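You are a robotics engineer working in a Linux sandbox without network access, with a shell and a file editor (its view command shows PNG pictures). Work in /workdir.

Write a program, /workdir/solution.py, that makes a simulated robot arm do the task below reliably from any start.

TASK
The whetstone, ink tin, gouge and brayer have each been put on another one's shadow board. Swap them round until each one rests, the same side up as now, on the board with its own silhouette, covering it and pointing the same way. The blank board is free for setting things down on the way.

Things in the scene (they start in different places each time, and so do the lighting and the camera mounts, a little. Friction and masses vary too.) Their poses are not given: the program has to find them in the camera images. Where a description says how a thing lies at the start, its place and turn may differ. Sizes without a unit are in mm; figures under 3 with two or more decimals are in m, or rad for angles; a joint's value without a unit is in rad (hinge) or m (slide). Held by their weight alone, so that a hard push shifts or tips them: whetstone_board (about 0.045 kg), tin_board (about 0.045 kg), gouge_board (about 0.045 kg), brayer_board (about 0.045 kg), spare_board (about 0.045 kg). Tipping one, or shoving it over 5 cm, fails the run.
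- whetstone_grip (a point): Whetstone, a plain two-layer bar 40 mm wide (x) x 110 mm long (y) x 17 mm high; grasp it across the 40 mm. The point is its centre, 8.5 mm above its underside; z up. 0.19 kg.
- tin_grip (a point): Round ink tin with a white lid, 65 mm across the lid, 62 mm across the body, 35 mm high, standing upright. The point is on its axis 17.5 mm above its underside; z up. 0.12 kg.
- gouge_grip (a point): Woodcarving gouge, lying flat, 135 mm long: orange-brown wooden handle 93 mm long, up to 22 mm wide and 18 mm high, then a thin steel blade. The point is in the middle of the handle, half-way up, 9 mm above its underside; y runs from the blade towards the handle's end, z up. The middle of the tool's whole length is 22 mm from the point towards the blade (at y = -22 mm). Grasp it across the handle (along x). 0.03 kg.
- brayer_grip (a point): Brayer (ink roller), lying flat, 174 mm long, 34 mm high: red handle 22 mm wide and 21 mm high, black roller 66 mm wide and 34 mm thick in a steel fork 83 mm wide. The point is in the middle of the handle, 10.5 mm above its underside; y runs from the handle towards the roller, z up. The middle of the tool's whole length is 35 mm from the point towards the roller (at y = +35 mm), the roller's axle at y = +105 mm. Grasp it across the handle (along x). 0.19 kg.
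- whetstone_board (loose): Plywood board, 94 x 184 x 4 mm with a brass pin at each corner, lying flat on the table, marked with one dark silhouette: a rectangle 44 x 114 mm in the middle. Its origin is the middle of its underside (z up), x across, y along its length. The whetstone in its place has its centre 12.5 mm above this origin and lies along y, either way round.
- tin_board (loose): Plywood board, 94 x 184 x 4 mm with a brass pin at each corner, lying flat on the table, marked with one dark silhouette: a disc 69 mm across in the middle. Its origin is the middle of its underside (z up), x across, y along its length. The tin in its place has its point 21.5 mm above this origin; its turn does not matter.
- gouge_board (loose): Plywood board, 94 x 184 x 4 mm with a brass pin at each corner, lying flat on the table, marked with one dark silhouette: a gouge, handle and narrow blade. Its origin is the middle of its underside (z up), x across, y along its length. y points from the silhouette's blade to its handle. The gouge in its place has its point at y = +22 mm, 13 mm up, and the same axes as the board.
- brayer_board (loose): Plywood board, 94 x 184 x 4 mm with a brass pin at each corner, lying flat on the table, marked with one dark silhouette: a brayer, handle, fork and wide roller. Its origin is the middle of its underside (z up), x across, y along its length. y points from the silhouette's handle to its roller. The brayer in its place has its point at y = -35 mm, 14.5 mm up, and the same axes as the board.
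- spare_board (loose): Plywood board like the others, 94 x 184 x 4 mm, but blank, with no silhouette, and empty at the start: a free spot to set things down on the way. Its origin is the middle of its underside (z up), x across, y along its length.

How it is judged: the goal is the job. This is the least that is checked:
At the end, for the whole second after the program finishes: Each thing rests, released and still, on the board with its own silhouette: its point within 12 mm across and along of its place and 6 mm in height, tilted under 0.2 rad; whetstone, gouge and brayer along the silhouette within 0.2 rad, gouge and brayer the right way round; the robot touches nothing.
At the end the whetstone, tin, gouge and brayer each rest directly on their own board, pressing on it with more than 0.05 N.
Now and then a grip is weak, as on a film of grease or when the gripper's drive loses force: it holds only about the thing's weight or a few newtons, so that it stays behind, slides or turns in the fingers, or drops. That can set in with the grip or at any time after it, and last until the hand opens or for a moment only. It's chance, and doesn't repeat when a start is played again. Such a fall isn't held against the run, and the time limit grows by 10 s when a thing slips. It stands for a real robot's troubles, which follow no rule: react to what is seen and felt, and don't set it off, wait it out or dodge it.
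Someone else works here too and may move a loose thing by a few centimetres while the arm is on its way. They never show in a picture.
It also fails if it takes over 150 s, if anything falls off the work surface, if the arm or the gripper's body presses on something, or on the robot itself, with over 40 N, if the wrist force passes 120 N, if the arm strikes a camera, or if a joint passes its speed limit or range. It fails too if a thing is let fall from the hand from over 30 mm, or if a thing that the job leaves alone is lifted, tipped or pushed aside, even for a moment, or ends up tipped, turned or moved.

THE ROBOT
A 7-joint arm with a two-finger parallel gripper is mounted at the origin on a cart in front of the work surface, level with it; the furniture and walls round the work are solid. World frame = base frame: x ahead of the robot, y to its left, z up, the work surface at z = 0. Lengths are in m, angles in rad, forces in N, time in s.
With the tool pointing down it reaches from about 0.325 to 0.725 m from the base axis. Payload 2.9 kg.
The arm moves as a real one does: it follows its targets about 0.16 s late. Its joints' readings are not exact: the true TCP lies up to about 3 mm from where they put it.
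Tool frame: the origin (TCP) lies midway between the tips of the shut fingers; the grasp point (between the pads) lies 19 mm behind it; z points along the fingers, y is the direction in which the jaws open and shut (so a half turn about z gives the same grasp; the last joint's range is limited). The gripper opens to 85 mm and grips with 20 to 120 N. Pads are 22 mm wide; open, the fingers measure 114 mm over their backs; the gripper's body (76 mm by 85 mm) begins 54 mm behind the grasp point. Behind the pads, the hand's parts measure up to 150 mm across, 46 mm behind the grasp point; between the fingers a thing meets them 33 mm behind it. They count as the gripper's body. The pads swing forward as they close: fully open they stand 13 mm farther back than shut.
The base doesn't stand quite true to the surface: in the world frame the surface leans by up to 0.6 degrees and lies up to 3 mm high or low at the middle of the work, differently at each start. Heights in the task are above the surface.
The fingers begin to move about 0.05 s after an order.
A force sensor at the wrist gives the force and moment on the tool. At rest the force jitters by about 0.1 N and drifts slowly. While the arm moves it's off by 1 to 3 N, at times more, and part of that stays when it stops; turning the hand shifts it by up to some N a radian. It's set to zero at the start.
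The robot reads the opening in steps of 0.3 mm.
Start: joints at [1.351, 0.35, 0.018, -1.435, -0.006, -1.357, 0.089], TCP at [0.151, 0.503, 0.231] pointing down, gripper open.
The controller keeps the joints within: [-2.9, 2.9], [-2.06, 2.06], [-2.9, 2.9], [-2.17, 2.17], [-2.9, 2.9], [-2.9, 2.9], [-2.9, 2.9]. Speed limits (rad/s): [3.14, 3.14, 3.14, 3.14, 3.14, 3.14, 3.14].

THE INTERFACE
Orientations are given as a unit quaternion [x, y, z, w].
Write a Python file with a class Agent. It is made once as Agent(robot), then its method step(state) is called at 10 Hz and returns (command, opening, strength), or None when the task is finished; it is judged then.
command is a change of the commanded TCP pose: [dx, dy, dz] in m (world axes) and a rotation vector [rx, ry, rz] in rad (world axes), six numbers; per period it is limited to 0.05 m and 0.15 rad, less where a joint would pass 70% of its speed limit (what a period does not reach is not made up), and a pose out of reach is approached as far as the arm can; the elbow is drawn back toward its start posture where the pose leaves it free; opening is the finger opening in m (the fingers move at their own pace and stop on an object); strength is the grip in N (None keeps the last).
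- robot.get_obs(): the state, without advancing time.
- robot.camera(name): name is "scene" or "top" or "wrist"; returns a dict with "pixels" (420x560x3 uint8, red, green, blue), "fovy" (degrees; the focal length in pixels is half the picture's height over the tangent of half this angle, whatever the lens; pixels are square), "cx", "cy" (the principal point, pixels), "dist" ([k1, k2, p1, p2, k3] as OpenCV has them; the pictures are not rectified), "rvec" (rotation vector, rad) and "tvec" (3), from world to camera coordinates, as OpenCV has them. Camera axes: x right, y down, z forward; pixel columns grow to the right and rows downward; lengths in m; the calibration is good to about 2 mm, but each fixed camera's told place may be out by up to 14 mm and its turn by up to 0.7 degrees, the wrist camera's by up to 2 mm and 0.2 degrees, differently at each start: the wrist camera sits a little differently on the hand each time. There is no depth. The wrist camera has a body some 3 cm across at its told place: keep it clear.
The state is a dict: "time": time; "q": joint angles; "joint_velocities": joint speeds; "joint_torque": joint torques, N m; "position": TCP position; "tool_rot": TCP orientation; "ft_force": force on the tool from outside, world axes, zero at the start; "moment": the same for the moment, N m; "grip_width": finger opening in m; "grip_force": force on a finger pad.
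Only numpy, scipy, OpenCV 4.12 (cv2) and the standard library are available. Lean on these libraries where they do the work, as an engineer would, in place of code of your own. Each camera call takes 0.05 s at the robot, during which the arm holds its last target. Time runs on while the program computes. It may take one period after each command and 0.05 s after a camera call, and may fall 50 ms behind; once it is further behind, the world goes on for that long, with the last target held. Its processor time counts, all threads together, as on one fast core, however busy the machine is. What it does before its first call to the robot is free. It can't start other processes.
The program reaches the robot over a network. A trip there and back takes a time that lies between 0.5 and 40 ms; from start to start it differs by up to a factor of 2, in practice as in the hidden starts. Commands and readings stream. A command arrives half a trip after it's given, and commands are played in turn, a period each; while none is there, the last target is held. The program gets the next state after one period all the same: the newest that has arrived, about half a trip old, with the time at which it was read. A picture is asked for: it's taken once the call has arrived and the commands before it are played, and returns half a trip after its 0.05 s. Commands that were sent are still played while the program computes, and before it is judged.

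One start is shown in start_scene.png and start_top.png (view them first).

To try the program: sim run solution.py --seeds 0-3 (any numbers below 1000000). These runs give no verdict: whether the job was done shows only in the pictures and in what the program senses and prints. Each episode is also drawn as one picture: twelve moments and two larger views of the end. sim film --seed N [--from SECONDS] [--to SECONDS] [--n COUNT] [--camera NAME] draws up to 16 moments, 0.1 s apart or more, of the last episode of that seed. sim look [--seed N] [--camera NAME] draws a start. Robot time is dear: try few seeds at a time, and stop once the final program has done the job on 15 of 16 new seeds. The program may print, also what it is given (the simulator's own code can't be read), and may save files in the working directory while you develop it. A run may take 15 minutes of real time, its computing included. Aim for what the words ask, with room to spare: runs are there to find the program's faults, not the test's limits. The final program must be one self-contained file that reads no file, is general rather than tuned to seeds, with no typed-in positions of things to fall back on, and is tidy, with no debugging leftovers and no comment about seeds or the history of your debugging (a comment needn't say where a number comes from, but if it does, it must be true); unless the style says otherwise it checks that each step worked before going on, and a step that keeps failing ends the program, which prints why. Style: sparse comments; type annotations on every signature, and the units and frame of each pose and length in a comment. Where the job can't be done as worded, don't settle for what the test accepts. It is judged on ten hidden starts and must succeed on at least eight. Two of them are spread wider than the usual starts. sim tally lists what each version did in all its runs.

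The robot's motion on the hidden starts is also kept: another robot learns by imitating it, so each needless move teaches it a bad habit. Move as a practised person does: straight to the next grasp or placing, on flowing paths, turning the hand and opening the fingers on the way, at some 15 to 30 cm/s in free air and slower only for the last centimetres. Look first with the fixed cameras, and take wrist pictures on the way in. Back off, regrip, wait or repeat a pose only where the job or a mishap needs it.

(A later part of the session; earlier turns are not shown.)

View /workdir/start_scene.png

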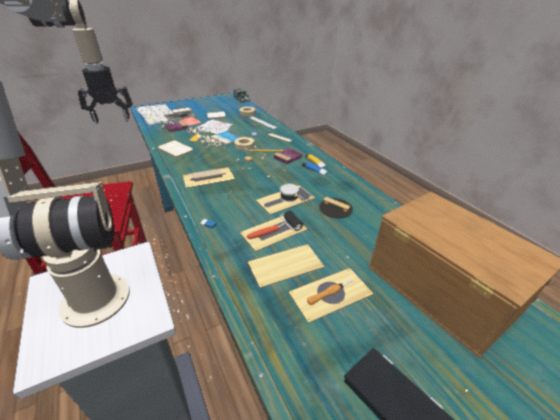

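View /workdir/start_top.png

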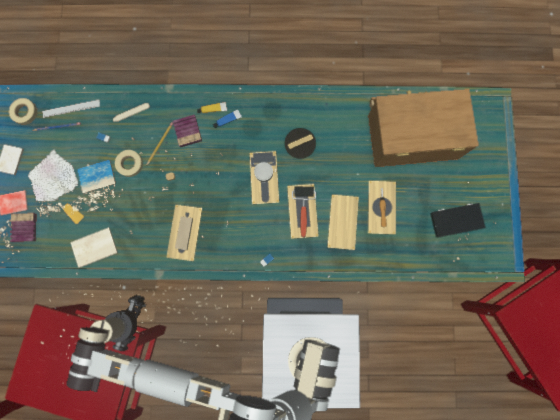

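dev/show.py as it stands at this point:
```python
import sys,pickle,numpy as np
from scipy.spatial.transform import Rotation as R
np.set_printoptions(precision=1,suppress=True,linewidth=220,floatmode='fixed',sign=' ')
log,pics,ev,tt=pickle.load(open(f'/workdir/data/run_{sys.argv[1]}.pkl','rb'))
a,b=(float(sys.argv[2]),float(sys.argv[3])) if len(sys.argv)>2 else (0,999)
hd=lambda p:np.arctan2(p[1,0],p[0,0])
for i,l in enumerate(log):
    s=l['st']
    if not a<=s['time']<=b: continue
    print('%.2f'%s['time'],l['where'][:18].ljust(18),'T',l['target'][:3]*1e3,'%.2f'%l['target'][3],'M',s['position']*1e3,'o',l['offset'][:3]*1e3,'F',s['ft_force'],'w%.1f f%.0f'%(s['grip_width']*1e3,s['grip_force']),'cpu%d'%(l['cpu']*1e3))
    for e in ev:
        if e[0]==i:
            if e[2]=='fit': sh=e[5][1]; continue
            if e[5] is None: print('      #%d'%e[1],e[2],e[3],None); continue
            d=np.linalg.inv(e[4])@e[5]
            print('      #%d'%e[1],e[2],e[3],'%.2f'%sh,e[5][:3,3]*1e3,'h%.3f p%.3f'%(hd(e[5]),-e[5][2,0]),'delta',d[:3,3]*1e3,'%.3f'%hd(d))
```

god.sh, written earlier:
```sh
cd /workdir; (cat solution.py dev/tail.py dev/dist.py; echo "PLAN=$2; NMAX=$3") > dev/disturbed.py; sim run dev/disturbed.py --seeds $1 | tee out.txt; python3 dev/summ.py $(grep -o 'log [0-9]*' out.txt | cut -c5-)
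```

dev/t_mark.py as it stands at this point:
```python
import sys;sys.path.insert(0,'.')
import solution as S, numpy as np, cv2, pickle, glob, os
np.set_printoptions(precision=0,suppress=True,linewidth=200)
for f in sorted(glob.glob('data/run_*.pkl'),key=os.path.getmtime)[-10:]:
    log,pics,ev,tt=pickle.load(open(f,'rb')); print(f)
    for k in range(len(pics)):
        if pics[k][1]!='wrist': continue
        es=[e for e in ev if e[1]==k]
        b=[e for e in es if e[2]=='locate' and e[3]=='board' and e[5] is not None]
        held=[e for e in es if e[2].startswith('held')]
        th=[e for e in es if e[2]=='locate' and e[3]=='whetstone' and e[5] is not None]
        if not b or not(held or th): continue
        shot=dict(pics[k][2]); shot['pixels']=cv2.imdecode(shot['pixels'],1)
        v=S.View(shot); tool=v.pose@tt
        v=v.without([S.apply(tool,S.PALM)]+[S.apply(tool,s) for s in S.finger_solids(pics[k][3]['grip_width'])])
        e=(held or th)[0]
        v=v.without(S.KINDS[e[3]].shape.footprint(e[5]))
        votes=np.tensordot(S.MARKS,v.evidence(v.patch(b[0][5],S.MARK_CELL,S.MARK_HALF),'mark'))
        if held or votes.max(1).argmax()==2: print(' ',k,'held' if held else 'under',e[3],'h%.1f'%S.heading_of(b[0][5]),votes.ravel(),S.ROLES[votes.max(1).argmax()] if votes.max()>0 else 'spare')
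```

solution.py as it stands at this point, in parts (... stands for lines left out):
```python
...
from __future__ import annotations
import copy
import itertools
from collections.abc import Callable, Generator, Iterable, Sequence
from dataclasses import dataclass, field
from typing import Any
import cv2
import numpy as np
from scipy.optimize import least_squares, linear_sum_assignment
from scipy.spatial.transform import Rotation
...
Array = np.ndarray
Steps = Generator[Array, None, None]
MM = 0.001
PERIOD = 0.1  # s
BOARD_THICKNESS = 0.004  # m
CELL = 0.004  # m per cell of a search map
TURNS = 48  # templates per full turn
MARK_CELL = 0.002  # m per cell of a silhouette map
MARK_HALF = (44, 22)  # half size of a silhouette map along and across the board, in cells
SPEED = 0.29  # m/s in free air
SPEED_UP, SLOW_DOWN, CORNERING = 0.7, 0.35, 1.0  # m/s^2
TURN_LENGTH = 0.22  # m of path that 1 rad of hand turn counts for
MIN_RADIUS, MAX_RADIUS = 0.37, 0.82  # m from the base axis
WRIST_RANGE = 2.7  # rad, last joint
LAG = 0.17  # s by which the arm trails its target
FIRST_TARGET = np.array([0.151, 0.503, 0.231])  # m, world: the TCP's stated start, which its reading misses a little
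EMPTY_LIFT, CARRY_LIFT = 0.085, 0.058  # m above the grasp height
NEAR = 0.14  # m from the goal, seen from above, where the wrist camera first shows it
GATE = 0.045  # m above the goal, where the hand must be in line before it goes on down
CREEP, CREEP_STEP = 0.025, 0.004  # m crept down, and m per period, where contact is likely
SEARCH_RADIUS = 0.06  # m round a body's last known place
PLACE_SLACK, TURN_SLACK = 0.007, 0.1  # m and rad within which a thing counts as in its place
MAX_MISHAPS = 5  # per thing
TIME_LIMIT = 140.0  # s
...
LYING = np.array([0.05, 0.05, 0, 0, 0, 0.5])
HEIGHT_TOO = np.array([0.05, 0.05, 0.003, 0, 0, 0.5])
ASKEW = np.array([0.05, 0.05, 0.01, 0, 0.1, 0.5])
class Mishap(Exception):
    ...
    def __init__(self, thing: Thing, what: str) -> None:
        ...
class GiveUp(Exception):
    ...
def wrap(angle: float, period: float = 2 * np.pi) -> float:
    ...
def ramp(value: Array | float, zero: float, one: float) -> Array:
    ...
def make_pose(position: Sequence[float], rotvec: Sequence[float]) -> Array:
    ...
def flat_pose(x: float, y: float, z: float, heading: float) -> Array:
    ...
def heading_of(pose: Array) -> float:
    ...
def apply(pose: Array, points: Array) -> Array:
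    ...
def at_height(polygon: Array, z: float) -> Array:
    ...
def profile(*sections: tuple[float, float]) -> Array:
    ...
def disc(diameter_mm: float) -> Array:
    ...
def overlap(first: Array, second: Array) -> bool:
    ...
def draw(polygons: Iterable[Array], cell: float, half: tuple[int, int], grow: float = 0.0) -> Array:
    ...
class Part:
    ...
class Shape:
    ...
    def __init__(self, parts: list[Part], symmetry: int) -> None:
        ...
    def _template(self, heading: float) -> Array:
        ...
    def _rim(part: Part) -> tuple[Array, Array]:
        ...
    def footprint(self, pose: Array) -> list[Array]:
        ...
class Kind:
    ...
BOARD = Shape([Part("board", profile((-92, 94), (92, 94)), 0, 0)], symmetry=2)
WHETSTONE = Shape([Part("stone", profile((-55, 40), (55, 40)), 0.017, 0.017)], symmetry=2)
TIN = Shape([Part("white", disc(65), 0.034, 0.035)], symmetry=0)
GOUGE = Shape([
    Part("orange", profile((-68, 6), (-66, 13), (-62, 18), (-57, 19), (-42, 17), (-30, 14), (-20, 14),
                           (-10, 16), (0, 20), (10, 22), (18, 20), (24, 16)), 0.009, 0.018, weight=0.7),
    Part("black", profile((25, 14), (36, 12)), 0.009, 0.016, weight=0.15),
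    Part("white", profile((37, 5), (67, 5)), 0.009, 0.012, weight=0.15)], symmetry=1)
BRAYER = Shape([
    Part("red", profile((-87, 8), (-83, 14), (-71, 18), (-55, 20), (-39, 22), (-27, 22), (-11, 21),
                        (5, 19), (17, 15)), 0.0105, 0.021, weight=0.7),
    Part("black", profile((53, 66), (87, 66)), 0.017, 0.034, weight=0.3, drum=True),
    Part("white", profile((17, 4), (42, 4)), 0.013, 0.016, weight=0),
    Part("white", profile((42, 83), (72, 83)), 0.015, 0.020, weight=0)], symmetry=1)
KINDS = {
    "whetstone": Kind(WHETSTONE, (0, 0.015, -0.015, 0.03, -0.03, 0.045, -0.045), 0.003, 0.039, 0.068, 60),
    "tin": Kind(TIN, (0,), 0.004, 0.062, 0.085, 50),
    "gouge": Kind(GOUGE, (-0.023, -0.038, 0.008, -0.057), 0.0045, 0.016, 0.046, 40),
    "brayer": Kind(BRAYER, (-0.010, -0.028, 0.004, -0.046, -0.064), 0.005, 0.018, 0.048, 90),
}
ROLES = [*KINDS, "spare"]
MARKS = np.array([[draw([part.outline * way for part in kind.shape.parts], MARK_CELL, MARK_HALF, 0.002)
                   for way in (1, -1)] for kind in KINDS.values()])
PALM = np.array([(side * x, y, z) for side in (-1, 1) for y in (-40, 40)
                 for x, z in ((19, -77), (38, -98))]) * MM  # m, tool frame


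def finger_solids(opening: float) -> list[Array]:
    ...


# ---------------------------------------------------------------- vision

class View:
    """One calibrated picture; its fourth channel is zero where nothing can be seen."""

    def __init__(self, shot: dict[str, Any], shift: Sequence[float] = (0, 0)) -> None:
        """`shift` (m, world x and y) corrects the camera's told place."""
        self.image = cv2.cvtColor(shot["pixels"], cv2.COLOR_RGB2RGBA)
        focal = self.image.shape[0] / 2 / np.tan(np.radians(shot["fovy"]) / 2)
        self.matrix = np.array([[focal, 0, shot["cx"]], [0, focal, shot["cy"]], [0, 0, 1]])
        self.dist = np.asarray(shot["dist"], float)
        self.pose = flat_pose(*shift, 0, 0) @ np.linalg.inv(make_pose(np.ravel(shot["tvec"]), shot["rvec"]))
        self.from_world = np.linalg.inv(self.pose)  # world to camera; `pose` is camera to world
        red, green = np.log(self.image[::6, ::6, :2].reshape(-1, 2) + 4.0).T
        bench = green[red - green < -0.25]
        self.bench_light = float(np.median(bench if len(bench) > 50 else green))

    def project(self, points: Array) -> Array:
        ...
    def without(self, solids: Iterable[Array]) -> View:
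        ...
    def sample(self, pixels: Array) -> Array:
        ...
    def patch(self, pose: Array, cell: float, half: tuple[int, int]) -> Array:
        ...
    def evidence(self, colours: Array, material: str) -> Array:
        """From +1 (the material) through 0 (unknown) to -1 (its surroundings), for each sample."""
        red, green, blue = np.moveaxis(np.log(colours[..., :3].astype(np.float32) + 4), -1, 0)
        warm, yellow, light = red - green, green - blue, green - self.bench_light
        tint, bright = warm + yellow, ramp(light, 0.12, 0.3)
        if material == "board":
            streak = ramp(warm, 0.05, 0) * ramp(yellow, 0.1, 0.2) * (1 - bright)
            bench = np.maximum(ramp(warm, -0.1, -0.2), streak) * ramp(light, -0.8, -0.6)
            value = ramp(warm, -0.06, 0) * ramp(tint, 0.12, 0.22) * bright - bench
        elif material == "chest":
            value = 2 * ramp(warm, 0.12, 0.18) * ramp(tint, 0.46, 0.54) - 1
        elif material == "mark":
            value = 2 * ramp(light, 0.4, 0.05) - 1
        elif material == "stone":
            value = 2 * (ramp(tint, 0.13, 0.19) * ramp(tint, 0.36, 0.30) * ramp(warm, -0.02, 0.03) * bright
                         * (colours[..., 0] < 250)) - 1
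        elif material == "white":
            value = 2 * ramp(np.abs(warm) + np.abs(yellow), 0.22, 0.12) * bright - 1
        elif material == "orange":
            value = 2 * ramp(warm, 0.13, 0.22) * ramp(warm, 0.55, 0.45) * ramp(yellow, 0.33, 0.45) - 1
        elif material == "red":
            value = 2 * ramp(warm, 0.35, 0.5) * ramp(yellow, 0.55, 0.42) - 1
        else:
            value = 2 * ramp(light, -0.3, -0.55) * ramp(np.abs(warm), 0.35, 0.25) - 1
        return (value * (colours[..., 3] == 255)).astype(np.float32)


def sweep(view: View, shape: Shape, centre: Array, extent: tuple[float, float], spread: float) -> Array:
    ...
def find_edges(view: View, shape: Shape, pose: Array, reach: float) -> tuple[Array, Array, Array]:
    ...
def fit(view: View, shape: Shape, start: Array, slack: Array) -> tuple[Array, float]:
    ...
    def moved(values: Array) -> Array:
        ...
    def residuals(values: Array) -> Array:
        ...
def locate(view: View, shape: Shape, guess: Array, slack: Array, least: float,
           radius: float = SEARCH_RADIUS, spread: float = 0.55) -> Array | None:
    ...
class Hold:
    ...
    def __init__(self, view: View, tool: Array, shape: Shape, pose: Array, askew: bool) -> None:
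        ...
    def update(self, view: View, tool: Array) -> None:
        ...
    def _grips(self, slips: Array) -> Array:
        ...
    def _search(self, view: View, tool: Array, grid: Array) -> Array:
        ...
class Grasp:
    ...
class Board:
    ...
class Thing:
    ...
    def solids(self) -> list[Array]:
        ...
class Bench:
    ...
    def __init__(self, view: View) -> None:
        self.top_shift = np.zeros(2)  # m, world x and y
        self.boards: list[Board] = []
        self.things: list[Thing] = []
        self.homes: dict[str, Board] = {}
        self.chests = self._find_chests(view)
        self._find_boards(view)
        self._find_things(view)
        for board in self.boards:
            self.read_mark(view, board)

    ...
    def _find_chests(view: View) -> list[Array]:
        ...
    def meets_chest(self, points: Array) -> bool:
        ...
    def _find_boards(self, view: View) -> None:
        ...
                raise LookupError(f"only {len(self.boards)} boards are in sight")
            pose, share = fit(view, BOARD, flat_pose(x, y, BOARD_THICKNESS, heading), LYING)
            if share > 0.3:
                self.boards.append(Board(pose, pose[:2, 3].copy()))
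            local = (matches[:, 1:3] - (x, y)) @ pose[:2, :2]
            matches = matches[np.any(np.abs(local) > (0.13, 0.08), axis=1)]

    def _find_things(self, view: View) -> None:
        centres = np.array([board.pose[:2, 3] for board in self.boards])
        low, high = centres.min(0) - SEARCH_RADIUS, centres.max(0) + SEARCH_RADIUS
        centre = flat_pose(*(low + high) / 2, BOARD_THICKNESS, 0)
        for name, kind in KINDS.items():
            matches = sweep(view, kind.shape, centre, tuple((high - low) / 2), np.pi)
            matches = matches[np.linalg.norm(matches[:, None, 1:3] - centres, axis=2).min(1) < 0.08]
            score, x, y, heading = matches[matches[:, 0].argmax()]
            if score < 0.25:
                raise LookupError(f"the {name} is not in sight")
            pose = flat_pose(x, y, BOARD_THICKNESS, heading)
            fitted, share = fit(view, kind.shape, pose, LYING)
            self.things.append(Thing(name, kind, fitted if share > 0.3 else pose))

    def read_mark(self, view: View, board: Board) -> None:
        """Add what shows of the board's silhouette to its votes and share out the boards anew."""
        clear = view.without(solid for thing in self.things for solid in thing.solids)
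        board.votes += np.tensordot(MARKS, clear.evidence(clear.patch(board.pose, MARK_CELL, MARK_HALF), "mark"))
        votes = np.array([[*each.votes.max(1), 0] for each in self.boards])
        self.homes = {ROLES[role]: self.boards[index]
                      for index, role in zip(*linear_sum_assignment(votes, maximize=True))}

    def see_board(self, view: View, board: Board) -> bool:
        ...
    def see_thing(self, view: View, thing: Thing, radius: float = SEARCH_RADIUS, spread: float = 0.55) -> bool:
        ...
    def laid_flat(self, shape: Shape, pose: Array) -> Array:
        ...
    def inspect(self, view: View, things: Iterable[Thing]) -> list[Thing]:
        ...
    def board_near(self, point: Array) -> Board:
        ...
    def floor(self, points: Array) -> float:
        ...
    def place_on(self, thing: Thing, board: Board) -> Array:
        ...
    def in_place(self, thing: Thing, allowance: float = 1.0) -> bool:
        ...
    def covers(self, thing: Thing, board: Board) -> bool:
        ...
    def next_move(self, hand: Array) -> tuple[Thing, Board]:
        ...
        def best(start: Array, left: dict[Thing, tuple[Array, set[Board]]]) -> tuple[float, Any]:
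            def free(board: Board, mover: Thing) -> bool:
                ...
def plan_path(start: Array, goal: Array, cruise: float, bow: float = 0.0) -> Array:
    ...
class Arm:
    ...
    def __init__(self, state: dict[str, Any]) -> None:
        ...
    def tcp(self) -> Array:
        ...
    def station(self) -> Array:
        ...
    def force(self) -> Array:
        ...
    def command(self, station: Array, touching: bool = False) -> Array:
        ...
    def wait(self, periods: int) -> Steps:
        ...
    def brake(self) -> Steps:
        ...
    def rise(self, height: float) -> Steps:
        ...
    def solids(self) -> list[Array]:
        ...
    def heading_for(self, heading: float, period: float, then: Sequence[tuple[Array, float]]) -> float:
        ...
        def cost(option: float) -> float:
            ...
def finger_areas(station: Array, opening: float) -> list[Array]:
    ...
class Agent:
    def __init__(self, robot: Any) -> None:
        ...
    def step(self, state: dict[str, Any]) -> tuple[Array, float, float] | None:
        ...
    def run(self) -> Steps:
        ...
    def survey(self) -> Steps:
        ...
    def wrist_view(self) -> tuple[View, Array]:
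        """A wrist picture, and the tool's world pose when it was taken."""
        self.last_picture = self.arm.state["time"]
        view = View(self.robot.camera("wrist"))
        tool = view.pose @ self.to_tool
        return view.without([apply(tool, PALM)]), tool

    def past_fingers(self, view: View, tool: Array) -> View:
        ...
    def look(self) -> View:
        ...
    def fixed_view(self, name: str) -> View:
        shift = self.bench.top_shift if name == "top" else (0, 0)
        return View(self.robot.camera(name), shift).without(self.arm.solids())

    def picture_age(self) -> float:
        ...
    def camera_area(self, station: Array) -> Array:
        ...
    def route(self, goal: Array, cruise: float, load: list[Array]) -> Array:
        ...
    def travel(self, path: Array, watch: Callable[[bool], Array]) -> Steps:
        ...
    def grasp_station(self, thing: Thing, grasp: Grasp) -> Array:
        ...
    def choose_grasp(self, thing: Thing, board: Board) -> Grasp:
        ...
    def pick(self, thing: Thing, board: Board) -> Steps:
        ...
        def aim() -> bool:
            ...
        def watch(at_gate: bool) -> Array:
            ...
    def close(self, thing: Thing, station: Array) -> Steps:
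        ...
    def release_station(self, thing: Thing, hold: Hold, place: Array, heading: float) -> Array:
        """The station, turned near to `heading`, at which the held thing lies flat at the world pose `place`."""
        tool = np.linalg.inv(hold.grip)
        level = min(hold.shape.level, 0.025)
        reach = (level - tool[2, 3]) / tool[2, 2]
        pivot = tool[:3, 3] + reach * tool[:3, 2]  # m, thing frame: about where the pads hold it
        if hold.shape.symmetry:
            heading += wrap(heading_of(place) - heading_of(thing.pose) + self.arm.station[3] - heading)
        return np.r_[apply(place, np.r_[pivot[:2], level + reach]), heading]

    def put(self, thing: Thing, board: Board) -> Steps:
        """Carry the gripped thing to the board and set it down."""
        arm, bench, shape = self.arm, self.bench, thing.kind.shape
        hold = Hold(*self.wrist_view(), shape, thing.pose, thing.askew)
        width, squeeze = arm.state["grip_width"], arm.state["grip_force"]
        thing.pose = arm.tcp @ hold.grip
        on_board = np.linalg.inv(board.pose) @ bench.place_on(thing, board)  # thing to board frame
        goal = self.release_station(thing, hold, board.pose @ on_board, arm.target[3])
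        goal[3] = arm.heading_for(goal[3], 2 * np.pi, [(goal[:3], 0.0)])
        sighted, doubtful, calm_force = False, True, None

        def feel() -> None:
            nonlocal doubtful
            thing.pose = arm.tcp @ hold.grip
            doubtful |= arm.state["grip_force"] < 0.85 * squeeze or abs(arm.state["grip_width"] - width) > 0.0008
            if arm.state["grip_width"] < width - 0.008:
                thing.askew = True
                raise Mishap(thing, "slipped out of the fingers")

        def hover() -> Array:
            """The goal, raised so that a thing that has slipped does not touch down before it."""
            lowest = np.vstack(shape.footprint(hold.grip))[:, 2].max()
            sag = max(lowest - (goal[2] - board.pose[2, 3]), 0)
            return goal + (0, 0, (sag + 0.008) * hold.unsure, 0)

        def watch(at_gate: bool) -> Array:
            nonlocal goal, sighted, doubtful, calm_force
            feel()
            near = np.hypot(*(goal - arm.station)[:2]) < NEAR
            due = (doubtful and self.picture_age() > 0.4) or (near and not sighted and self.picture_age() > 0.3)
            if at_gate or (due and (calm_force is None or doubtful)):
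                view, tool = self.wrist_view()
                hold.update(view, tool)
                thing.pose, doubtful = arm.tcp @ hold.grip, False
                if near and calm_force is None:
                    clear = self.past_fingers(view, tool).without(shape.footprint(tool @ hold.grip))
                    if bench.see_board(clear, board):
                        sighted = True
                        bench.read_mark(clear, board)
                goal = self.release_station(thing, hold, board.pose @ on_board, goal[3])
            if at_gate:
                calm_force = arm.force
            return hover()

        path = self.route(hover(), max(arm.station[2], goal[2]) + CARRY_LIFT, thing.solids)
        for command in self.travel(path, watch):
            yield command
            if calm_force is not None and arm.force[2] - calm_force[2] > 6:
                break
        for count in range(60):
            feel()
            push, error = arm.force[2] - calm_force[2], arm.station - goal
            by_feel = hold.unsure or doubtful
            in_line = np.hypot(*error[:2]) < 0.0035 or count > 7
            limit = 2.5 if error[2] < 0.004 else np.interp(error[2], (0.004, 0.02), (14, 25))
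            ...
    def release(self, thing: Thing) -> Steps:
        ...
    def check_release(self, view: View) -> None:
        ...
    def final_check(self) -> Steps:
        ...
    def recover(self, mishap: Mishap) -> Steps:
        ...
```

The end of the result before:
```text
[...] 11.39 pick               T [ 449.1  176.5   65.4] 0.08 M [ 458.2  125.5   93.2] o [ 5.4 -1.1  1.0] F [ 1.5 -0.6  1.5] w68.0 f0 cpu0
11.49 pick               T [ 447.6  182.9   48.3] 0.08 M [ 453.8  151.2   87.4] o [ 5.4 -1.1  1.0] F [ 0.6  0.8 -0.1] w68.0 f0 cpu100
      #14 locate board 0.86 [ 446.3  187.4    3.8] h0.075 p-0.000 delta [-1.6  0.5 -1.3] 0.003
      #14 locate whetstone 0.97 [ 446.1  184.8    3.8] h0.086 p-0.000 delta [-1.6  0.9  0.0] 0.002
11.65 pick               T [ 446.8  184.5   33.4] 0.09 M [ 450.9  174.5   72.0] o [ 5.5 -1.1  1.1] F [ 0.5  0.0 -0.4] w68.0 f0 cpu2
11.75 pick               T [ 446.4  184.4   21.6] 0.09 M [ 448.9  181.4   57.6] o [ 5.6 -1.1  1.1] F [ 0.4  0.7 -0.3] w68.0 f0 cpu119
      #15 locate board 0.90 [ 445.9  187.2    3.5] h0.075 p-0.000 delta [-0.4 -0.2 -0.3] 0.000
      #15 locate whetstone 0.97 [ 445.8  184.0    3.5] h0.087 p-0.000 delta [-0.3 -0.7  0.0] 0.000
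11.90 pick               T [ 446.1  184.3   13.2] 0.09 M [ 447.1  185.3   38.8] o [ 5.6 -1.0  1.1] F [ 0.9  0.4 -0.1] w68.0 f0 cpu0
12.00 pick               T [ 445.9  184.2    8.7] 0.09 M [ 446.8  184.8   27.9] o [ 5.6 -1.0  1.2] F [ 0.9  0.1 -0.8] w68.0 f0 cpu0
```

```bash
cd /workdir && python3 - <<'E'
s=open('solution.py').read()
def rep(a,b):
    global s
    assert s.count(a)==1,(s.count(a),a)
    s=s.replace(a,b)
rep("reach = (level - tool[2, 3]) / tool[2, 2]\n","reach = min((level - tool[2, 3]) / tool[2, 2], 0.008)  # m past the fingertips, which cannot hold it farther\n")
rep('''        sighted, doubtful, calm_force = False, True, None

        def feel() -> None:
            nonlocal doubtful
            thing.pose = arm.tcp @ hold.grip
            doubtful |= arm.state["grip_force"] < 0.85 * squeeze or abs(arm.state["grip_width"] - width) > 0.0008
            if arm.state["grip_width"] < width - 0.008:
                thing.askew = True
                raise Mishap(thing, "slipped out of the fingers")
''','''        sighted, calm_force, last_doubt = False, None, arm.state["time"]

        def feel() -> bool:
            """Check the grip; returns whether the thing may have slipped since it was last seen."""
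            nonlocal last_doubt
            thing.pose = arm.tcp @ hold.grip
            if arm.state["grip_width"] < width - 0.008:
                thing.askew = True
                raise Mishap(thing, "slipped out of the fingers")
            if arm.state["grip_force"] < 0.85 * squeeze or abs(arm.state["grip_width"] - width) > 0.0008:
                last_doubt = arm.state["time"]
            return self.last_picture < last_doubt + 0.15
''')
rep('''            nonlocal goal, sighted, doubtful, calm_force
            feel()
''','''            nonlocal goal, sighted, calm_force
            doubtful = feel()
''')
rep('''                thing.pose, doubtful = arm.tcp @ hold.grip, False
''','''                thing.pose = arm.tcp @ hold.grip
''')
rep('''            feel()
            push, error = arm.force[2] - calm_force[2], arm.station - goal
            by_feel = hold.unsure or doubtful
''','''            by_feel = feel() or hold.unsure
            push, error = arm.force[2] - calm_force[2], arm.station - goal
''')
open('solution.py','w').write(s)
E
awk 'length>120' solution.py; bash dev/god.sh 13 "[('put','drop',0.15)]" "1; GAP=0.0034; STOP=12"; python3 dev/show.py 0615 4.4 11 | cut -c1-150
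```

```text
seed 13: ran (13.55 s, 0.33 s of it while the program computed)
  peaks (forces smoothed over 0.04 s; joint_speed as a share of its limit): {'wrist_N': 17.0, 'joint_speed': 0.33}
  printed:
    4.6 FAKE drop brayer
    log 0615
seed 13 drawn, picture: /workdir/pics/film_23_13.png
1 run
== 0615 12.1s 14 pics; offset [ 5.2 -1.3  0.8] nominal [ 6.1 -1.9  0.2]
  4.7 #7 held91 brayer 0.53 [-0.4 -0.0 -1.4] pitch 0.04
  5.1 #8 held91 brayer 0.10 [-18.8   0.0 -18.9] pitch 0.66
  placed b(-5,-1,-0.00)
  force [('3.7', 'put', 15), ('3.6', 'put', 12), ('8.6', 'put', 9), ('9.6', 'put', 9)]
  4.7 weak z68 88/17 88/17 10/20 87/17 88/16 88/16 88/16 88/16 88/16 88/16
4.47 put                T [ 497.0  179.6   66.9] -0.25 M [ 495.5  252.6   66.3] o [ 4.3 -1.2  0.3] F [-0.0 -0.5 -1.4] w16.6 f88 cpu0
4.57 put                T [ 497.9  150.6   66.9] -0.25 M [ 496.8  223.8   67.4] o [ 4.4 -1.2  0.4] F [ 0.5 -0.1 -0.8] w16.6 f88 cpu0
4.67 put                T [ 498.8  121.6   70.9] -0.25 M [ 498.0  194.7   67.9] o [ 4.4 -1.3  0.4] F [ 0.5  0.6 -2.0] w19.9 f10 cpu272
      #7 held91 brayer 0.53 [ 508.3  190.5   61.5] h-0.243 p0.041 delta [-0.4 -0.0 -1.4] -0.000
4.88 put                T [ 499.7   92.6   74.9] -0.25 M [ 501.4  147.0   69.0] o [ 4.5 -1.2  0.4] F [ 1.3 -2.3 -0.0] w16.6 f87 cpu1
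4.97 put                T [ 500.6   63.7   77.6] -0.25 M [ 500.1  137.5   70.5] o [ 4.6 -1.2  0.4] F [-0.6  6.1 -1.8] w16.3 f88 cpu0
5.08 put                T [ 502.4   34.4   89.3] -0.25 M [ 501.5  109.5   73.5] o [ 4.7 -1.1  0.4] F [ 0.7 -0.2 -1.8] w16.3 f88 cpu166
      #8 held91 brayer 0.10 [ 494.1  109.7   49.7] h-0.238 p0.657 delta [-18.8   0.0 -18.9] -0.000
5.22 put                T [ 504.5    5.1  103.9] -0.25 M [ 503.4   69.9   78.3] o [ 4.9 -1.1  0.4] F [ 1.1  0.6 -3.3] w16.3 f88 cpu0
5.33 put                T [506.8 -24.2 119.2] -0.25 M [ 503.2   45.9   84.9] o [ 4.9 -1.1  0.4] F [ 1.4  0.4 -2.0] w16.3 f88 cpu0
5.42 put                T [508.9 -53.5 133.9] -0.26 M [ 501.5   22.8   95.2] o [ 4.8 -1.1  0.4] F [-1.0  0.5 -2.6] w16.3 f88 cpu0
5.53 put                T [510.7 -82.7 143.7] -0.26 M [504.7  -5.0 109.2] o [ 4.8 -1.1  0.4] F [ 0.7 -0.1 -1.5] w16.3 f88 cpu1
5.62 put                T [ 512.1 -111.8  149.0] -0.26 M [506.9 -35.1 123.3] o [ 4.8 -1.1  0.4] F [-0.3  0.9 -1.5] w16.3 f88 cpu0
5.72 put                T [ 513.2 -140.9  151.2] -0.26 M [509.1 -63.9 134.6] o [ 4.8 -1.1  0.3] F [ 1.1  0.0 -2.5] w16.3 f88 cpu0
5.83 put                T [ 514.1 -169.9  151.9] -0.26 M [511.0 -93.1 144.7] o [ 4.8 -1.1  0.3] F [ 0.5  1.2 -1.2] w16.3 f88 cpu0
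5.92 put                T [ 515.0 -198.8  151.8] -0.26 M [ 512.5 -123.1  150.9] o [ 4.8 -1.1  0.4] F [ 0.4  0.9 -1.1] w16.3 f88 cpu1
6.03 put                T [ 515.9 -227.7  151.6] -0.26 M [ 513.2 -153.1  153.3] o [ 4.8 -1.1  0.4] F [ 0.5  0.3 -1.1] w16.3 f88 cpu0
6.12 put                T [ 517.2 -252.9  148.8] -0.27 M [ 514.2 -181.7  154.2] o [ 4.8 -1.2  0.5] F [ 0.9  0.7 -2.3] w16.3 f88 cpu49
      #9 held87 brayer 0.95 [ 506.8 -181.3  130.4] h-0.260 p0.656 delta [-18.8   0.0 -18.9] -0.000
      #9 locate board 0.96 [ 524.2 -301.7    1.2] h-0.269 p-0.000 delta [ 1.1  3.2 -2.8] -0.007
6.28 put                T [ 518.5 -274.1  142.5] -0.27 M [ 513.0 -223.1  154.1] o [ 4.7 -1.2  0.6] F [ 1.1 -0.3 -1.3] w16.3 f88 cpu0
6.38 put                T [ 519.6 -289.8  132.0] -0.27 M [ 514.4 -243.4  152.2] o [ 4.6 -1.1  0.7] F [ 0.9 -0.0 -1.4] w16.3 f88 cpu57
      #10 held87 brayer 0.93 [ 507.0 -242.8  128.4] h-0.283 p0.656 delta [-18.8   0.0 -18.9] -0.000
      #10 locate board 0.72 [ 524.9 -301.8    1.5] h-0.269 p-0.000 delta [ 0.7  0.1  0.3] -0.001
6.53 put                T [ 520.3 -297.6  118.5] -0.27 M [ 515.0 -272.2  145.9] o [ 4.3 -1.1  0.8] F [ 0.5 -1.0 -1.3] w16.3 f88 cpu0
6.63 put                T [ 520.6 -299.0  106.3] -0.27 M [ 517.0 -283.2  137.5] o [ 4.1 -1.1  0.9] F [ 0.3  0.2 -1.7] w16.3 f88 cpu0
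6.73 put                T [ 520.7 -298.9   97.6] -0.27 M [ 518.7 -293.0  125.4] o [ 4.0 -1.1  0.9] F [ 0.1 -1.1 -2.5] w16.3 f88 cpu0
6.83 put                T [ 520.7 -298.9   92.8] -0.27 M [ 521.9 -297.8  114.3] o [ 4.3 -1.1  0.9] F [ 0.7 -0.3 -2.1] w16.3 f88 cpu0
6.93 put                T [ 520.7 -299.0   90.6] -0.27 M [ 524.8 -300.0  105.3] o [ 4.8 -1.2  0.9] F [ 0.8  0.3 -2.4] w16.3 f88 cpu0
7.03 put                T [ 520.7 -299.0   86.6] -0.27 M [ 523.3 -299.5   97.7] o [ 5.1 -1.3  0.9] F [ 1.3 -0.5 -2.4] w16.3 f88 cpu0
7.13 put                T [ 520.7 -299.0   82.6] -0.27 M [ 522.6 -299.5   93.0] o [ 5.3 -1.3  0.9] F [ 0.7  0.3 -2.0] w16.3 f88 cpu1
7.23 put                T [ 520.7 -299.0   78.6] -0.27 M [ 522.0 -299.5   88.8] o [ 5.5 -1.4  0.9] F [ 0.5  0.7 -1.9] w16.3 f88 cpu0
7.33 put                T [ 520.7 -299.0   74.6] -0.27 M [ 521.6 -299.5   84.6] o [ 5.6 -1.5  0.9] F [ 0.6  0.1 -1.9] w16.3 f88 cpu1
7.43 put                T [ 520.7 -299.0   70.6] -0.27 M [ 521.1 -299.5   80.5] o [ 5.6 -1.6  0.8] F [ 0.3  0.2 -1.9] w16.3 f88 cpu0
7.53 put                T [ 520.7 -299.0   66.6] -0.27 M [ 520.9 -299.5   76.4] o [ 5.6 -1.6  0.8] F [ 0.5  0.1 -1.5] w16.3 f88 cpu0
7.63 put                T [ 520.7 -299.0   62.6] -0.27 M [ 520.7 -299.5   72.5] o [ 5.6 -1.7  0.7] F [-0.1  0.3 -0.6] w16.3 f88 cpu0
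7.73 put                T [ 520.7 -299.0   62.3] -0.27 M [ 520.9 -300.0   69.3] o [ 5.6 -1.7  0.7] F [-0.2  0.7  3.1] w16.3 f88 cpu0
7.83 put                T [ 520.7 -299.0   59.2] -0.27 M [ 520.9 -300.1   66.2] o [ 5.6 -1.7  0.7] F [-1.4  1.2  5.9] w16.3 f88 cpu0
7.93 put                T [ 520.7 -299.0   57.3] -0.27 M [ 521.0 -300.2   64.3] o [ 5.6 -1.7  0.7] F [-1.7  1.0  7.4] w16.3 f88 cpu0
8.03 put                T [ 520.7 -299.0   55.3] -0.27 M [ 521.1 -300.4   62.3] o [ 5.6 -1.7  0.7] F [-2.1  1.1  8.6] w16.3 f88 cpu1
8.13 put                T [ 520.7 -299.0   53.1] -0.27 M [ 521.1 -300.2   60.1] o [ 5.6 -1.7  0.7] F [-2.4  1.5  8.9] w16.3 f88 cpu0
8.23 put                T [ 520.7 -299.0   51.0] -0.27 M [ 521.2 -300.4   58.0] o [ 5.6 -1.7  0.7] F [-1.8  1.0  7.6] w16.3 f88 cpu0
8.33 put                T [ 520.7 -299.0   49.0] -0.27 M [ 521.1 -300.4   56.0] o [ 5.6 -1.7  0.7] F [-2.3  1.6  8.6] w16.3 f88 cpu1
8.43 put                T [ 520.7 -299.0   47.0] -0.27 M [ 521.1 -300.5   54.0] o [ 5.6 -1.7  0.7] F [-1.9  1.3  8.7] w16.3 f88 cpu1
8.53 put                T [ 520.7 -299.0   45.0] -0.27 M [ 521.2 -300.7   52.0] o [ 5.6 -1.7  0.7] F [-2.2  1.2  8.8] w16.3 f88 cpu0
8.63 put                T [ 520.7 -299.0   43.0] -0.27 M [ 521.2 -300.6   50.0] o [ 5.6 -1.7  0.7] F [-2.2  1.3  9.6] w16.3 f88 cpu0
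8.73 put                T [ 520.7 -299.0   41.0] -0.27 M [ 521.2 -300.7   48.0] o [ 5.6 -1.7  0.7] F [-2.3  1.1  9.5] w16.3 f88 cpu0
8.83 put                T [ 520.7 -299.0   39.0] -0.27 M [ 521.4 -300.6   46.0] o [ 5.6 -1.7  0.7] F [-2.3  1.4  9.0] w16.3 f88 cpu0
8.93 put                T [ 520.7 -299.0   37.0] -0.27 M [ 521.1 -300.6   44.0] o [ 5.6 -1.7  0.7] F [-3.0  1.7  8.9] w16.3 f88 cpu0
9.03 put                T [ 520.7 -299.0   35.0] -0.27 M [ 521.1 -300.6   42.0] o [ 5.6 -1.7  0.7] F [-2.3  1.6  9.0] w16.3 f88 cpu0
9.13 put                T [ 520.7 -299.0   32.9] -0.27 M [ 521.1 -300.6   39.9] o [ 5.6 -1.7  0.7] F [-2.7  1.3  9.1] w16.3 f88 cpu0
9.23 put                T [ 520.7 -299.0   31.4] -0.27 M [ 521.5 -300.7   37.9] o [ 5.6 -1.7  0.7] F [-2.3  1.3  8.8] w16.0 f88 cpu0
9.33 put                T [ 520.7 -299.0   30.0] -0.27 M [ 521.5 -300.7   36.0] o [ 5.6 -1.7  0.7] F [-2.2  1.1  8.4] w16.0 f88 cpu0
9.43 put                T [ 520.7 -299.0   28.7] -0.27 M [ 521.5 -300.8   34.3] o [ 5.6 -1.7  0.7] F [-2.2  1.0  8.5] w16.0 f88 cpu0
9.53 put                T [ 520.7 -299.0   27.6] -0.27 M [ 521.5 -300.8   32.8] o [ 5.6 -1.7  0.7] F [-2.0  0.8  9.2] w16.0 f88 cpu1
9.63 put                T [ 520.7 -299.0   26.5] -0.27 M [ 521.4 -300.8   31.4] o [ 5.6 -1.7  0.7] F [-2.5  1.6  9.4] w16.0 f88 cpu0
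9.73 put                T [ 520.7 -299.0   25.6] -0.27 M [ 521.4 -300.8   30.1] o [ 5.6 -1.7  0.7] F [-2.0  1.2  9.1] w16.0 f88 cpu0
9.83 put                T [ 520.7 -299.0   24.8] -0.27 M [ 521.4 -300.9   29.1] o [ 5.6 -1.7  0.7] F [-2.0  1.4  9.4] w16.0 f88 cpu0
9.93 put                T [ 520.7 -299.0   24.1] -0.27 M [ 521.5 -300.8   28.1] o [ 5.6 -1.7  0.7] F [-1.9  1.1  9.0] w16.0 f88 cpu0
10.03 put                T [ 520.7 -299.0   23.4] -0.27 M [ 521.4 -300.8   27.2] o [ 5.6 -1.7  0.7] F [-2.2  1.3  8.9] w16.0 f88 cpu1
10.13 put                T [ 520.7 -299.0   22.9] -0.27 M [ 521.5 -300.8   26.5] o [ 5.6 -1.7  0.7] F [-2.2  1.3  9.3] w16.0 f88 cpu0
10.23 put                T [ 520.7 -299.0   22.3] -0.27 M [ 521.5 -300.9   25.7] o [ 5.6 -1.7  0.7] F [-2.1  1.5  8.9] w16.0 f88 cpu0
10.33 put                T [ 520.7 -299.0   21.8] -0.27 M [ 521.5 -300.8   25.0] o [ 5.6 -1.7  0.7] F [-2.4  1.2  8.6] w16.0 f88 cpu0
10.43 put                T [ 520.7 -299.0   21.4] -0.27 M [ 521.5 -300.9   24.6] o [ 5.6 -1.7  0.7] F [-2.5  1.4  9.2] w16.0 f88 cpu0
10.53 put                T [ 520.7 -299.0   21.1] -0.27 M [ 521.5 -300.9   24.1] o [ 5.6 -1.7  0.7] F [-2.6  1.4  9.4] w16.0 f88 cpu0
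10.63 put/release        T [ 520.7 -299.0   23.2] -0.27 M [ 521.5 -300.9   23.7] o [ 5.6 -1.7  0.7] F [-2.0  0.9  8.8] w16.0 f88 cpu0
10.73 pick               T [ 520.7 -299.0   26.6] -0.27 M [ 521.5 -300.5   22.5] o [ 5.8 -2.0  0.9] F [ 0.9  0.3 -0.0] w22.0 f0 cpu14
10.83 pick               T [ 520.7 -299.0   36.7] -0.27 M [ 521.5 -299.2   22.0] o [ 6.0 -2.0  1.0] F [ 1.0  0.3  0.3] w36.8 f0 cpu1
10.93 pick               T [ 520.5 -298.1   53.4] -0.27 M [ 520.2 -298.2   21.9] o [ 5.8 -1.8  0.7] F [ 1.0  0.1  0.3] w47.8 f0 cpu0
```

```bash
cd /workdir && cat > dev/t_light.py <<'E'
import sys;sys.path.insert(0,'.')
import solution as S, numpy as np, cv2, pickle, glob
base=pickle.load(open(sorted(glob.glob('data/p0*'))[1],'rb'))['top']
def run(im):
    b=S.Bench(S.View(dict(base,pixels=im)))
    return np.array([t.pose[:2,3] for t in b.things]+[b.homes[k].pose[:2,3] for k in S.ROLES])
ims=[cv2.imread(f'looks/top_{i}.png')[...,::-1].copy() for i in range(48)]
st=[]
for im in ims:
    v=S.View(dict(base,pixels=im)); p=im[330:400,300:345].reshape(-1,3); w=np.median(im[315:330,300:340].reshape(-1,3),0); st.append([v.bench_light,*np.log(im[100:260].reshape(-1,3).mean(0))])
st=np.array(st); L=st[:,0]; W=st[:,1]-st[:,2]; Y=st[:,2]-st[:,3]
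print('light',L.min(),L.max(),L.std(),'warm',W.min(),W.max(),W.std(),'yellow',Y.min(),Y.max(),Y.std())
idx=[L.argmin(),L.argmax(),W.argmin(),W.argmax(),Y.argmin(),Y.argmax(),26,29]
for i in idx:
    ref=run(ims[i]); out=[]
    for g in [(.6,)*3,(.8,)*3,(1.15,)*3,(1.3,)*3,(1.04,1,.96),(.96,1,1.04),(1.08,1,.92),(.92,1,1.08)]:
        try: e=np.abs(run(np.clip(ims[i]*np.array(g),0,255).astype(np.uint8))-ref).max(1)*1e3; out.append('%.0f'%e.max()+('@%d'%e.argmax() if e.max()>8 else ''))
        except LookupError as x: out.append(str(x))
    print(i,out)
E
python3 dev/t_light.py
```

```text
light 4.6443908991413725 4.852030263919617 0.055668979810388285 warm -0.173864597528123 -0.13096004377400394 0.010628495964174823 yellow 0.11478746951241181 0.1663823350516802 0.010588617243319512
31 ['0', '0', '0', '0', '0', '26@0', '166@0', '35@0']
10 ['1', '0', '29@0', 'the whetstone is not in sight', '1', '518@0', '579@0', '381@0']
27 ['0', '0', '0', 'the whetstone is not in sight', '1', '104@0', '137@0', '37@0']
21 ['0', '0', '0', '4', '1', '245@0', 'the tin is not in sight', '609@6']
3 ['0', '0', '1', 'the whetstone is not in sight', '0', '172@0', '192@0', '226@0']
1 ['0', '0', '0', 'the whetstone is not in sight', 'the whetstone is not in sight', '4', 'the tin is not in sight', 'the whetstone is not in sight']
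26 ['0', '0', '1', 'the whetstone is not in sight', 'the whetstone is not in sight', '3', 'the tin is not in sight', '37@0']
29 ['0', '0', '1', 'the whetstone is not in sight', '0', '509@0', '265@0', '449@0']
```

```bash
cd /workdir && cat > dev/t_wb.py <<'E'
import sys;sys.path.insert(0,'.')
import solution as S, numpy as np, cv2, pickle, glob, os
np.set_printoptions(precision=3,suppress=True,linewidth=200)
base=pickle.load(open(sorted(glob.glob('data/p0*'))[1],'rb'))['top']
def chroma(c):
    c=c.reshape(-1,4); c=c[c[:,3]==255]
    if len(c)<10: return np.full(3,np.nan)
    r,g,b=np.log(c[:,:3]+4.).T; return np.array([np.median(r-g),np.median(g-b),np.median(g)])
def bench(v): return chroma(v.patch(S.flat_pose(.55,0,0,0),.008,(22,60)))
def top(v,name,pose):
    sh=S.KINDS[name].shape; return chroma(v.patch(pose@S.flat_pose(0,0,sh.level,0),.002,(7,6)))
R=[]
for i in range(48):
    v=S.View(dict(base,pixels=cv2.imread(f'looks/top_{i}.png')[...,::-1].copy())); b=S.Bench(v)
    R.append(np.r_[bench(v),top(v,'whetstone',b.things[0].pose),top(v,'tin',b.things[1].pose),chroma(v.patch(b.homes['spare'].pose,.004,(18,9)))])
R=np.array(R); print('mean',R.mean(0)); print('std ',R.std(0)); print('min ',R.min(0)); print('max ',R.max(0))
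print('resid',(R-np.tile(R[:,:3],4)).std(0)); print('slope',[round(np.polyfit(R[:,k%3],R[:,k],1)[0],2) for k in range(12)])
for f in sorted(glob.glob('data/run_*.pkl'),key=os.path.getmtime):
    log,pics,ev,tt=pickle.load(open(f,'rb'))
    def V(k):
        s=dict(pics[k][2])
        if s['pixels'].ndim<3: s['pixels']=cv2.imdecode(s['pixels'],1)
        return S.View(s)
    t=V([k for k,p in enumerate(pics) if p[1]=='top'][0]); out={}
    for n in('whetstone','tin'):
        out[n]=np.array([top(V(e[1]),n,e[5]) for e in ev if e[2]=='locate' and e[3]==n and e[5] is not None and pics[e[1]][1]=='wrist'])
    sc=[k for k,p in enumerate(pics) if p[1]=='scene']
    print(f[-8:-4],bench(t),'stone',np.nanmedian(out['whetstone'],0),'tin',np.nanmedian(out['tin'],0) if len(out['tin']) else '','scene',bench(V(sc[-1])))
E
python3 dev/t_wb.py
```

```text
mean [-0.296  0.113  4.741  0.075  0.17   5.215 -0.006  0.032  5.344  0.114  0.29   5.298]
std  [0.02  0.011 0.055 0.008 0.011 0.059 0.008 0.009 0.061 0.026 0.022 0.082]
min  [-0.338  0.094  4.644  0.056  0.151  5.112 -0.024  0.014  5.236  0.053  0.243  5.069]
max  [-0.217  0.149  4.852  0.096  0.206  5.338  0.01   0.053  5.46   0.164  0.342  5.485]
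resid [0.    0.    0.    0.021 0.005 0.02  0.02  0.007 0.023 0.032 0.019 0.065]
slope [np.float64(1.0), np.float64(1.0), np.float64(1.0), np.float64(0.0), np.float64(0.88), np.float64(1.02), np.float64(0.07), np.float64(0.6), np.float64(1.03), np.float64(0.09), np.float64(1.05), np.float64(0.9)]
3819 [-0.303  0.115  4.796] stone [0.062 0.144 5.136] tin [-0.021  0.005  5.252] scene [-0.184  0.09   4.812]
7989 [-0.288  0.128  4.812] stone [0.08  0.155 5.168] tin [0.    0.016 5.263] scene [-0.19   0.093  4.86 ]
4816 [-0.296  0.101  4.796] stone [0.073 0.164 5.273] tin [-0.004  0.018  5.409] scene [-0.251  0.086  4.92 ]
9130 [-0.307  0.115  4.718] stone [0.081 0.156 5.252] tin [0.    0.009 5.412] scene [-0.251  0.091  4.883]
2276 [-0.312  0.102  4.718] stone [0.064 0.135 5.286] tin [-0.015 -0.005  5.347] scene [-0.225  0.069  4.92 ]
7332 [-0.277  0.123  4.727] stone [0.088 0.157 5.084] tin [0.005 0.018 5.223] scene [-0.186  0.11   4.913]
5217 [-0.29   0.104  4.754] stone [0.056 0.122 5.228] tin [-0.026 -0.015  5.298] scene [-0.239  0.071  4.796]
5087 [-0.281  0.106  4.691] stone [0.097 0.145 5.239] tin [0.009 0.005 5.382] scene [-0.272  0.109  4.836]
4699 [-0.302  0.103  4.7  ] stone [0.084 0.151 5.179] tin [0.002 0.01  5.347] scene [-0.235  0.085  4.905]
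3233 [-0.264  0.119  4.86 ] stone [0.089 0.182 5.17 ] tin [-0.005  0.038  5.283] scene [-0.233  0.12   4.942]
4161 [-0.303  0.118  4.7  ] stone [0.088 0.161 5.147] tin [0.005 0.021 5.283] scene [-0.161  0.105  4.812]
2981 [-0.31   0.106  4.745] stone [0.094 0.147 5.215] tin [0.005 0.009 5.38 ] scene [-0.244  0.094  4.762]
9536 [-0.309  0.105  4.844] stone [0.088 0.161 5.124] tin [0.005 0.016 5.288] scene [-0.25   0.085  4.898]
5122 [-0.288  0.135  4.812] stone [0.089 0.191 5.215] tin [ 0.    -0.062  4.143] scene [-0.231  0.114  4.812]
7676 [-0.31   0.114  4.796] stone [0.076 0.148 5.288] tin [0.    0.009 5.375] scene [-0.267  0.107  4.949]
0615 [-0.272  0.114  4.754] stone nan tin  scene [-0.202  0.086  4.787]
numpy/lib/_nanfunctions_impl.py:1214: RuntimeWarning: Mean of empty slice
  return np.nanmean(a, axis, out=out, keepdims=keepdims)
```

```bash
cd /workdir && python3 - <<'E'
s=open('solution.py').read()
def rep(a,b):
    global s
    assert s.count(a)==1,(s.count(a),a)
    s=s.replace(a,b)
rep('''shift: Sequence[float] = (0, 0)) -> None:
        """`shift` (m, world x and y) corrects the camera's told place."""
''','''cast: Sequence[float] = (0, 0, 0),
                 shift: Sequence[float] = (0, 0)) -> None:
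        """`cast` is the light's colour (log RGB); `shift` (m, world x and y) corrects the camera's told place."""
        self.cast = np.array(cast, np.float32)
''')
rep("np.log(colours[..., :3].astype(np.float32) + 4), -1, 0)","np.log(colours[..., :3].astype(np.float32) + 4) - self.cast, -1, 0)")
rep('''        self.things: list[Thing] = []
        self.homes: dict[str, Board] = {}
        self.chests = self._find_chests(view)
        self._find_boards(view)
        self._find_things(view)
''','''        self.homes: dict[str, Board] = {}
        self._find_boards(view)
        self.cast = view.cast = self._colour_cast(view, self._find_thing(view, "tin"))
        self.things = [self._find_thing(view, name) for name in KINDS]
        self.chests = self._find_chests(view)
''')
a=s.index("    def _find_things(self"); b=s.index("    def read_mark(self")
s=s[:a]+'''    def _find_thing(self, view: View, name: str) -> Thing:
        kind, centres = KINDS[name], np.array([board.pose[:2, 3] for board in self.boards])
        low, high = centres.min(0) - SEARCH_RADIUS, centres.max(0) + SEARCH_RADIUS
        centre = flat_pose(*(low + high) / 2, BOARD_THICKNESS, 0)
        matches = sweep(view, kind.shape, centre, tuple((high - low) / 2), np.pi)
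        matches = matches[np.linalg.norm(matches[:, None, 1:3] - centres, axis=2).min(1) < 0.08]
        score, x, y, heading = matches[matches[:, 0].argmax()]
        if score < 0.25:
            raise LookupError(f"the {name} is not in sight")
        pose = flat_pose(x, y, BOARD_THICKNESS, heading)
        fitted, share = fit(view, kind.shape, pose, LYING)
        return Thing(name, kind, fitted if share > 0.3 else pose)

    @staticmethod
    def _colour_cast(view: View, tin: Thing) -> Array:
        """The light's colour (log RGB, green 0), with the tin's lid as the white reference."""
        lid = np.log(view.patch(tin.pose @ flat_pose(0, 0, TIN.level, 0), CELL, (4, 4))[..., :3].mean((0, 1)) + 4)
        return (lid - lid[1] - LID_COLOUR).astype(np.float32)

'''+s[b:]
rep('ROLES = [*KINDS, "spare"]\n','LID_COLOUR = np.array([-0.006, 0, -0.032])  # log RGB less log green of the tin\'s lid in average light\nROLES = [*KINDS, "spare"]\n')
rep('''        view = View(self.robot.camera("wrist"))
        tool''','''        view = View(self.robot.camera("wrist"), self.bench.cast)
        tool''')
rep("View(self.robot.camera(name), shift)","View(self.robot.camera(name), self.bench.cast, shift)")
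open('solution.py','w').write(s)
E
awk 'length>120' solution.py; python3 dev/t_light.py; python3 dev/t_top.py 0 48 | awk '{print $1,$2,$(NF-8),$(NF-7),$(NF-6),$(NF-5),$(NF-4),$(NF-3),$(NF-2),$(NF-1),$NF}' | column -c 200
```

```text
light 4.6443908991413725 4.852030263919617 0.055668979810388285 warm -0.173864597528123 -0.13096004377400394 0.010628495964174823 yellow 0.11478746951241181 0.1663823350516802 0.010588617243319512
31 ['0', '0', '0', '0', '0', '0', '0', '0']
10 ['0', '0', '28@0', 'the whetstone is not in sight', '1', '0', '1', '1']
27 ['0', '0', '0', 'the whetstone is not in sight', '0', '0', '0', '0']
21 ['1', '0', '0', '4', '0', '0', 'the tin is not in sight', '0']
3 ['0', '0', '1', 'the whetstone is not in sight', '0', '0', '0', '1']
1 ['0', '0', '0', 'the whetstone is not in sight', '0', '0', 'the tin is not in sight', '0']
26 ['0', '0', '1', 'the whetstone is not in sight', '0', '0', 'the tin is not in sight', '0']
29 ['0', '0', '1', 'the whetstone is not in sight', '0', '0', '0', '0']
bash: column: command not found
awk: cmd. line:1: (FILENAME=- FNR=1) fatal: attempt to access field -6
```

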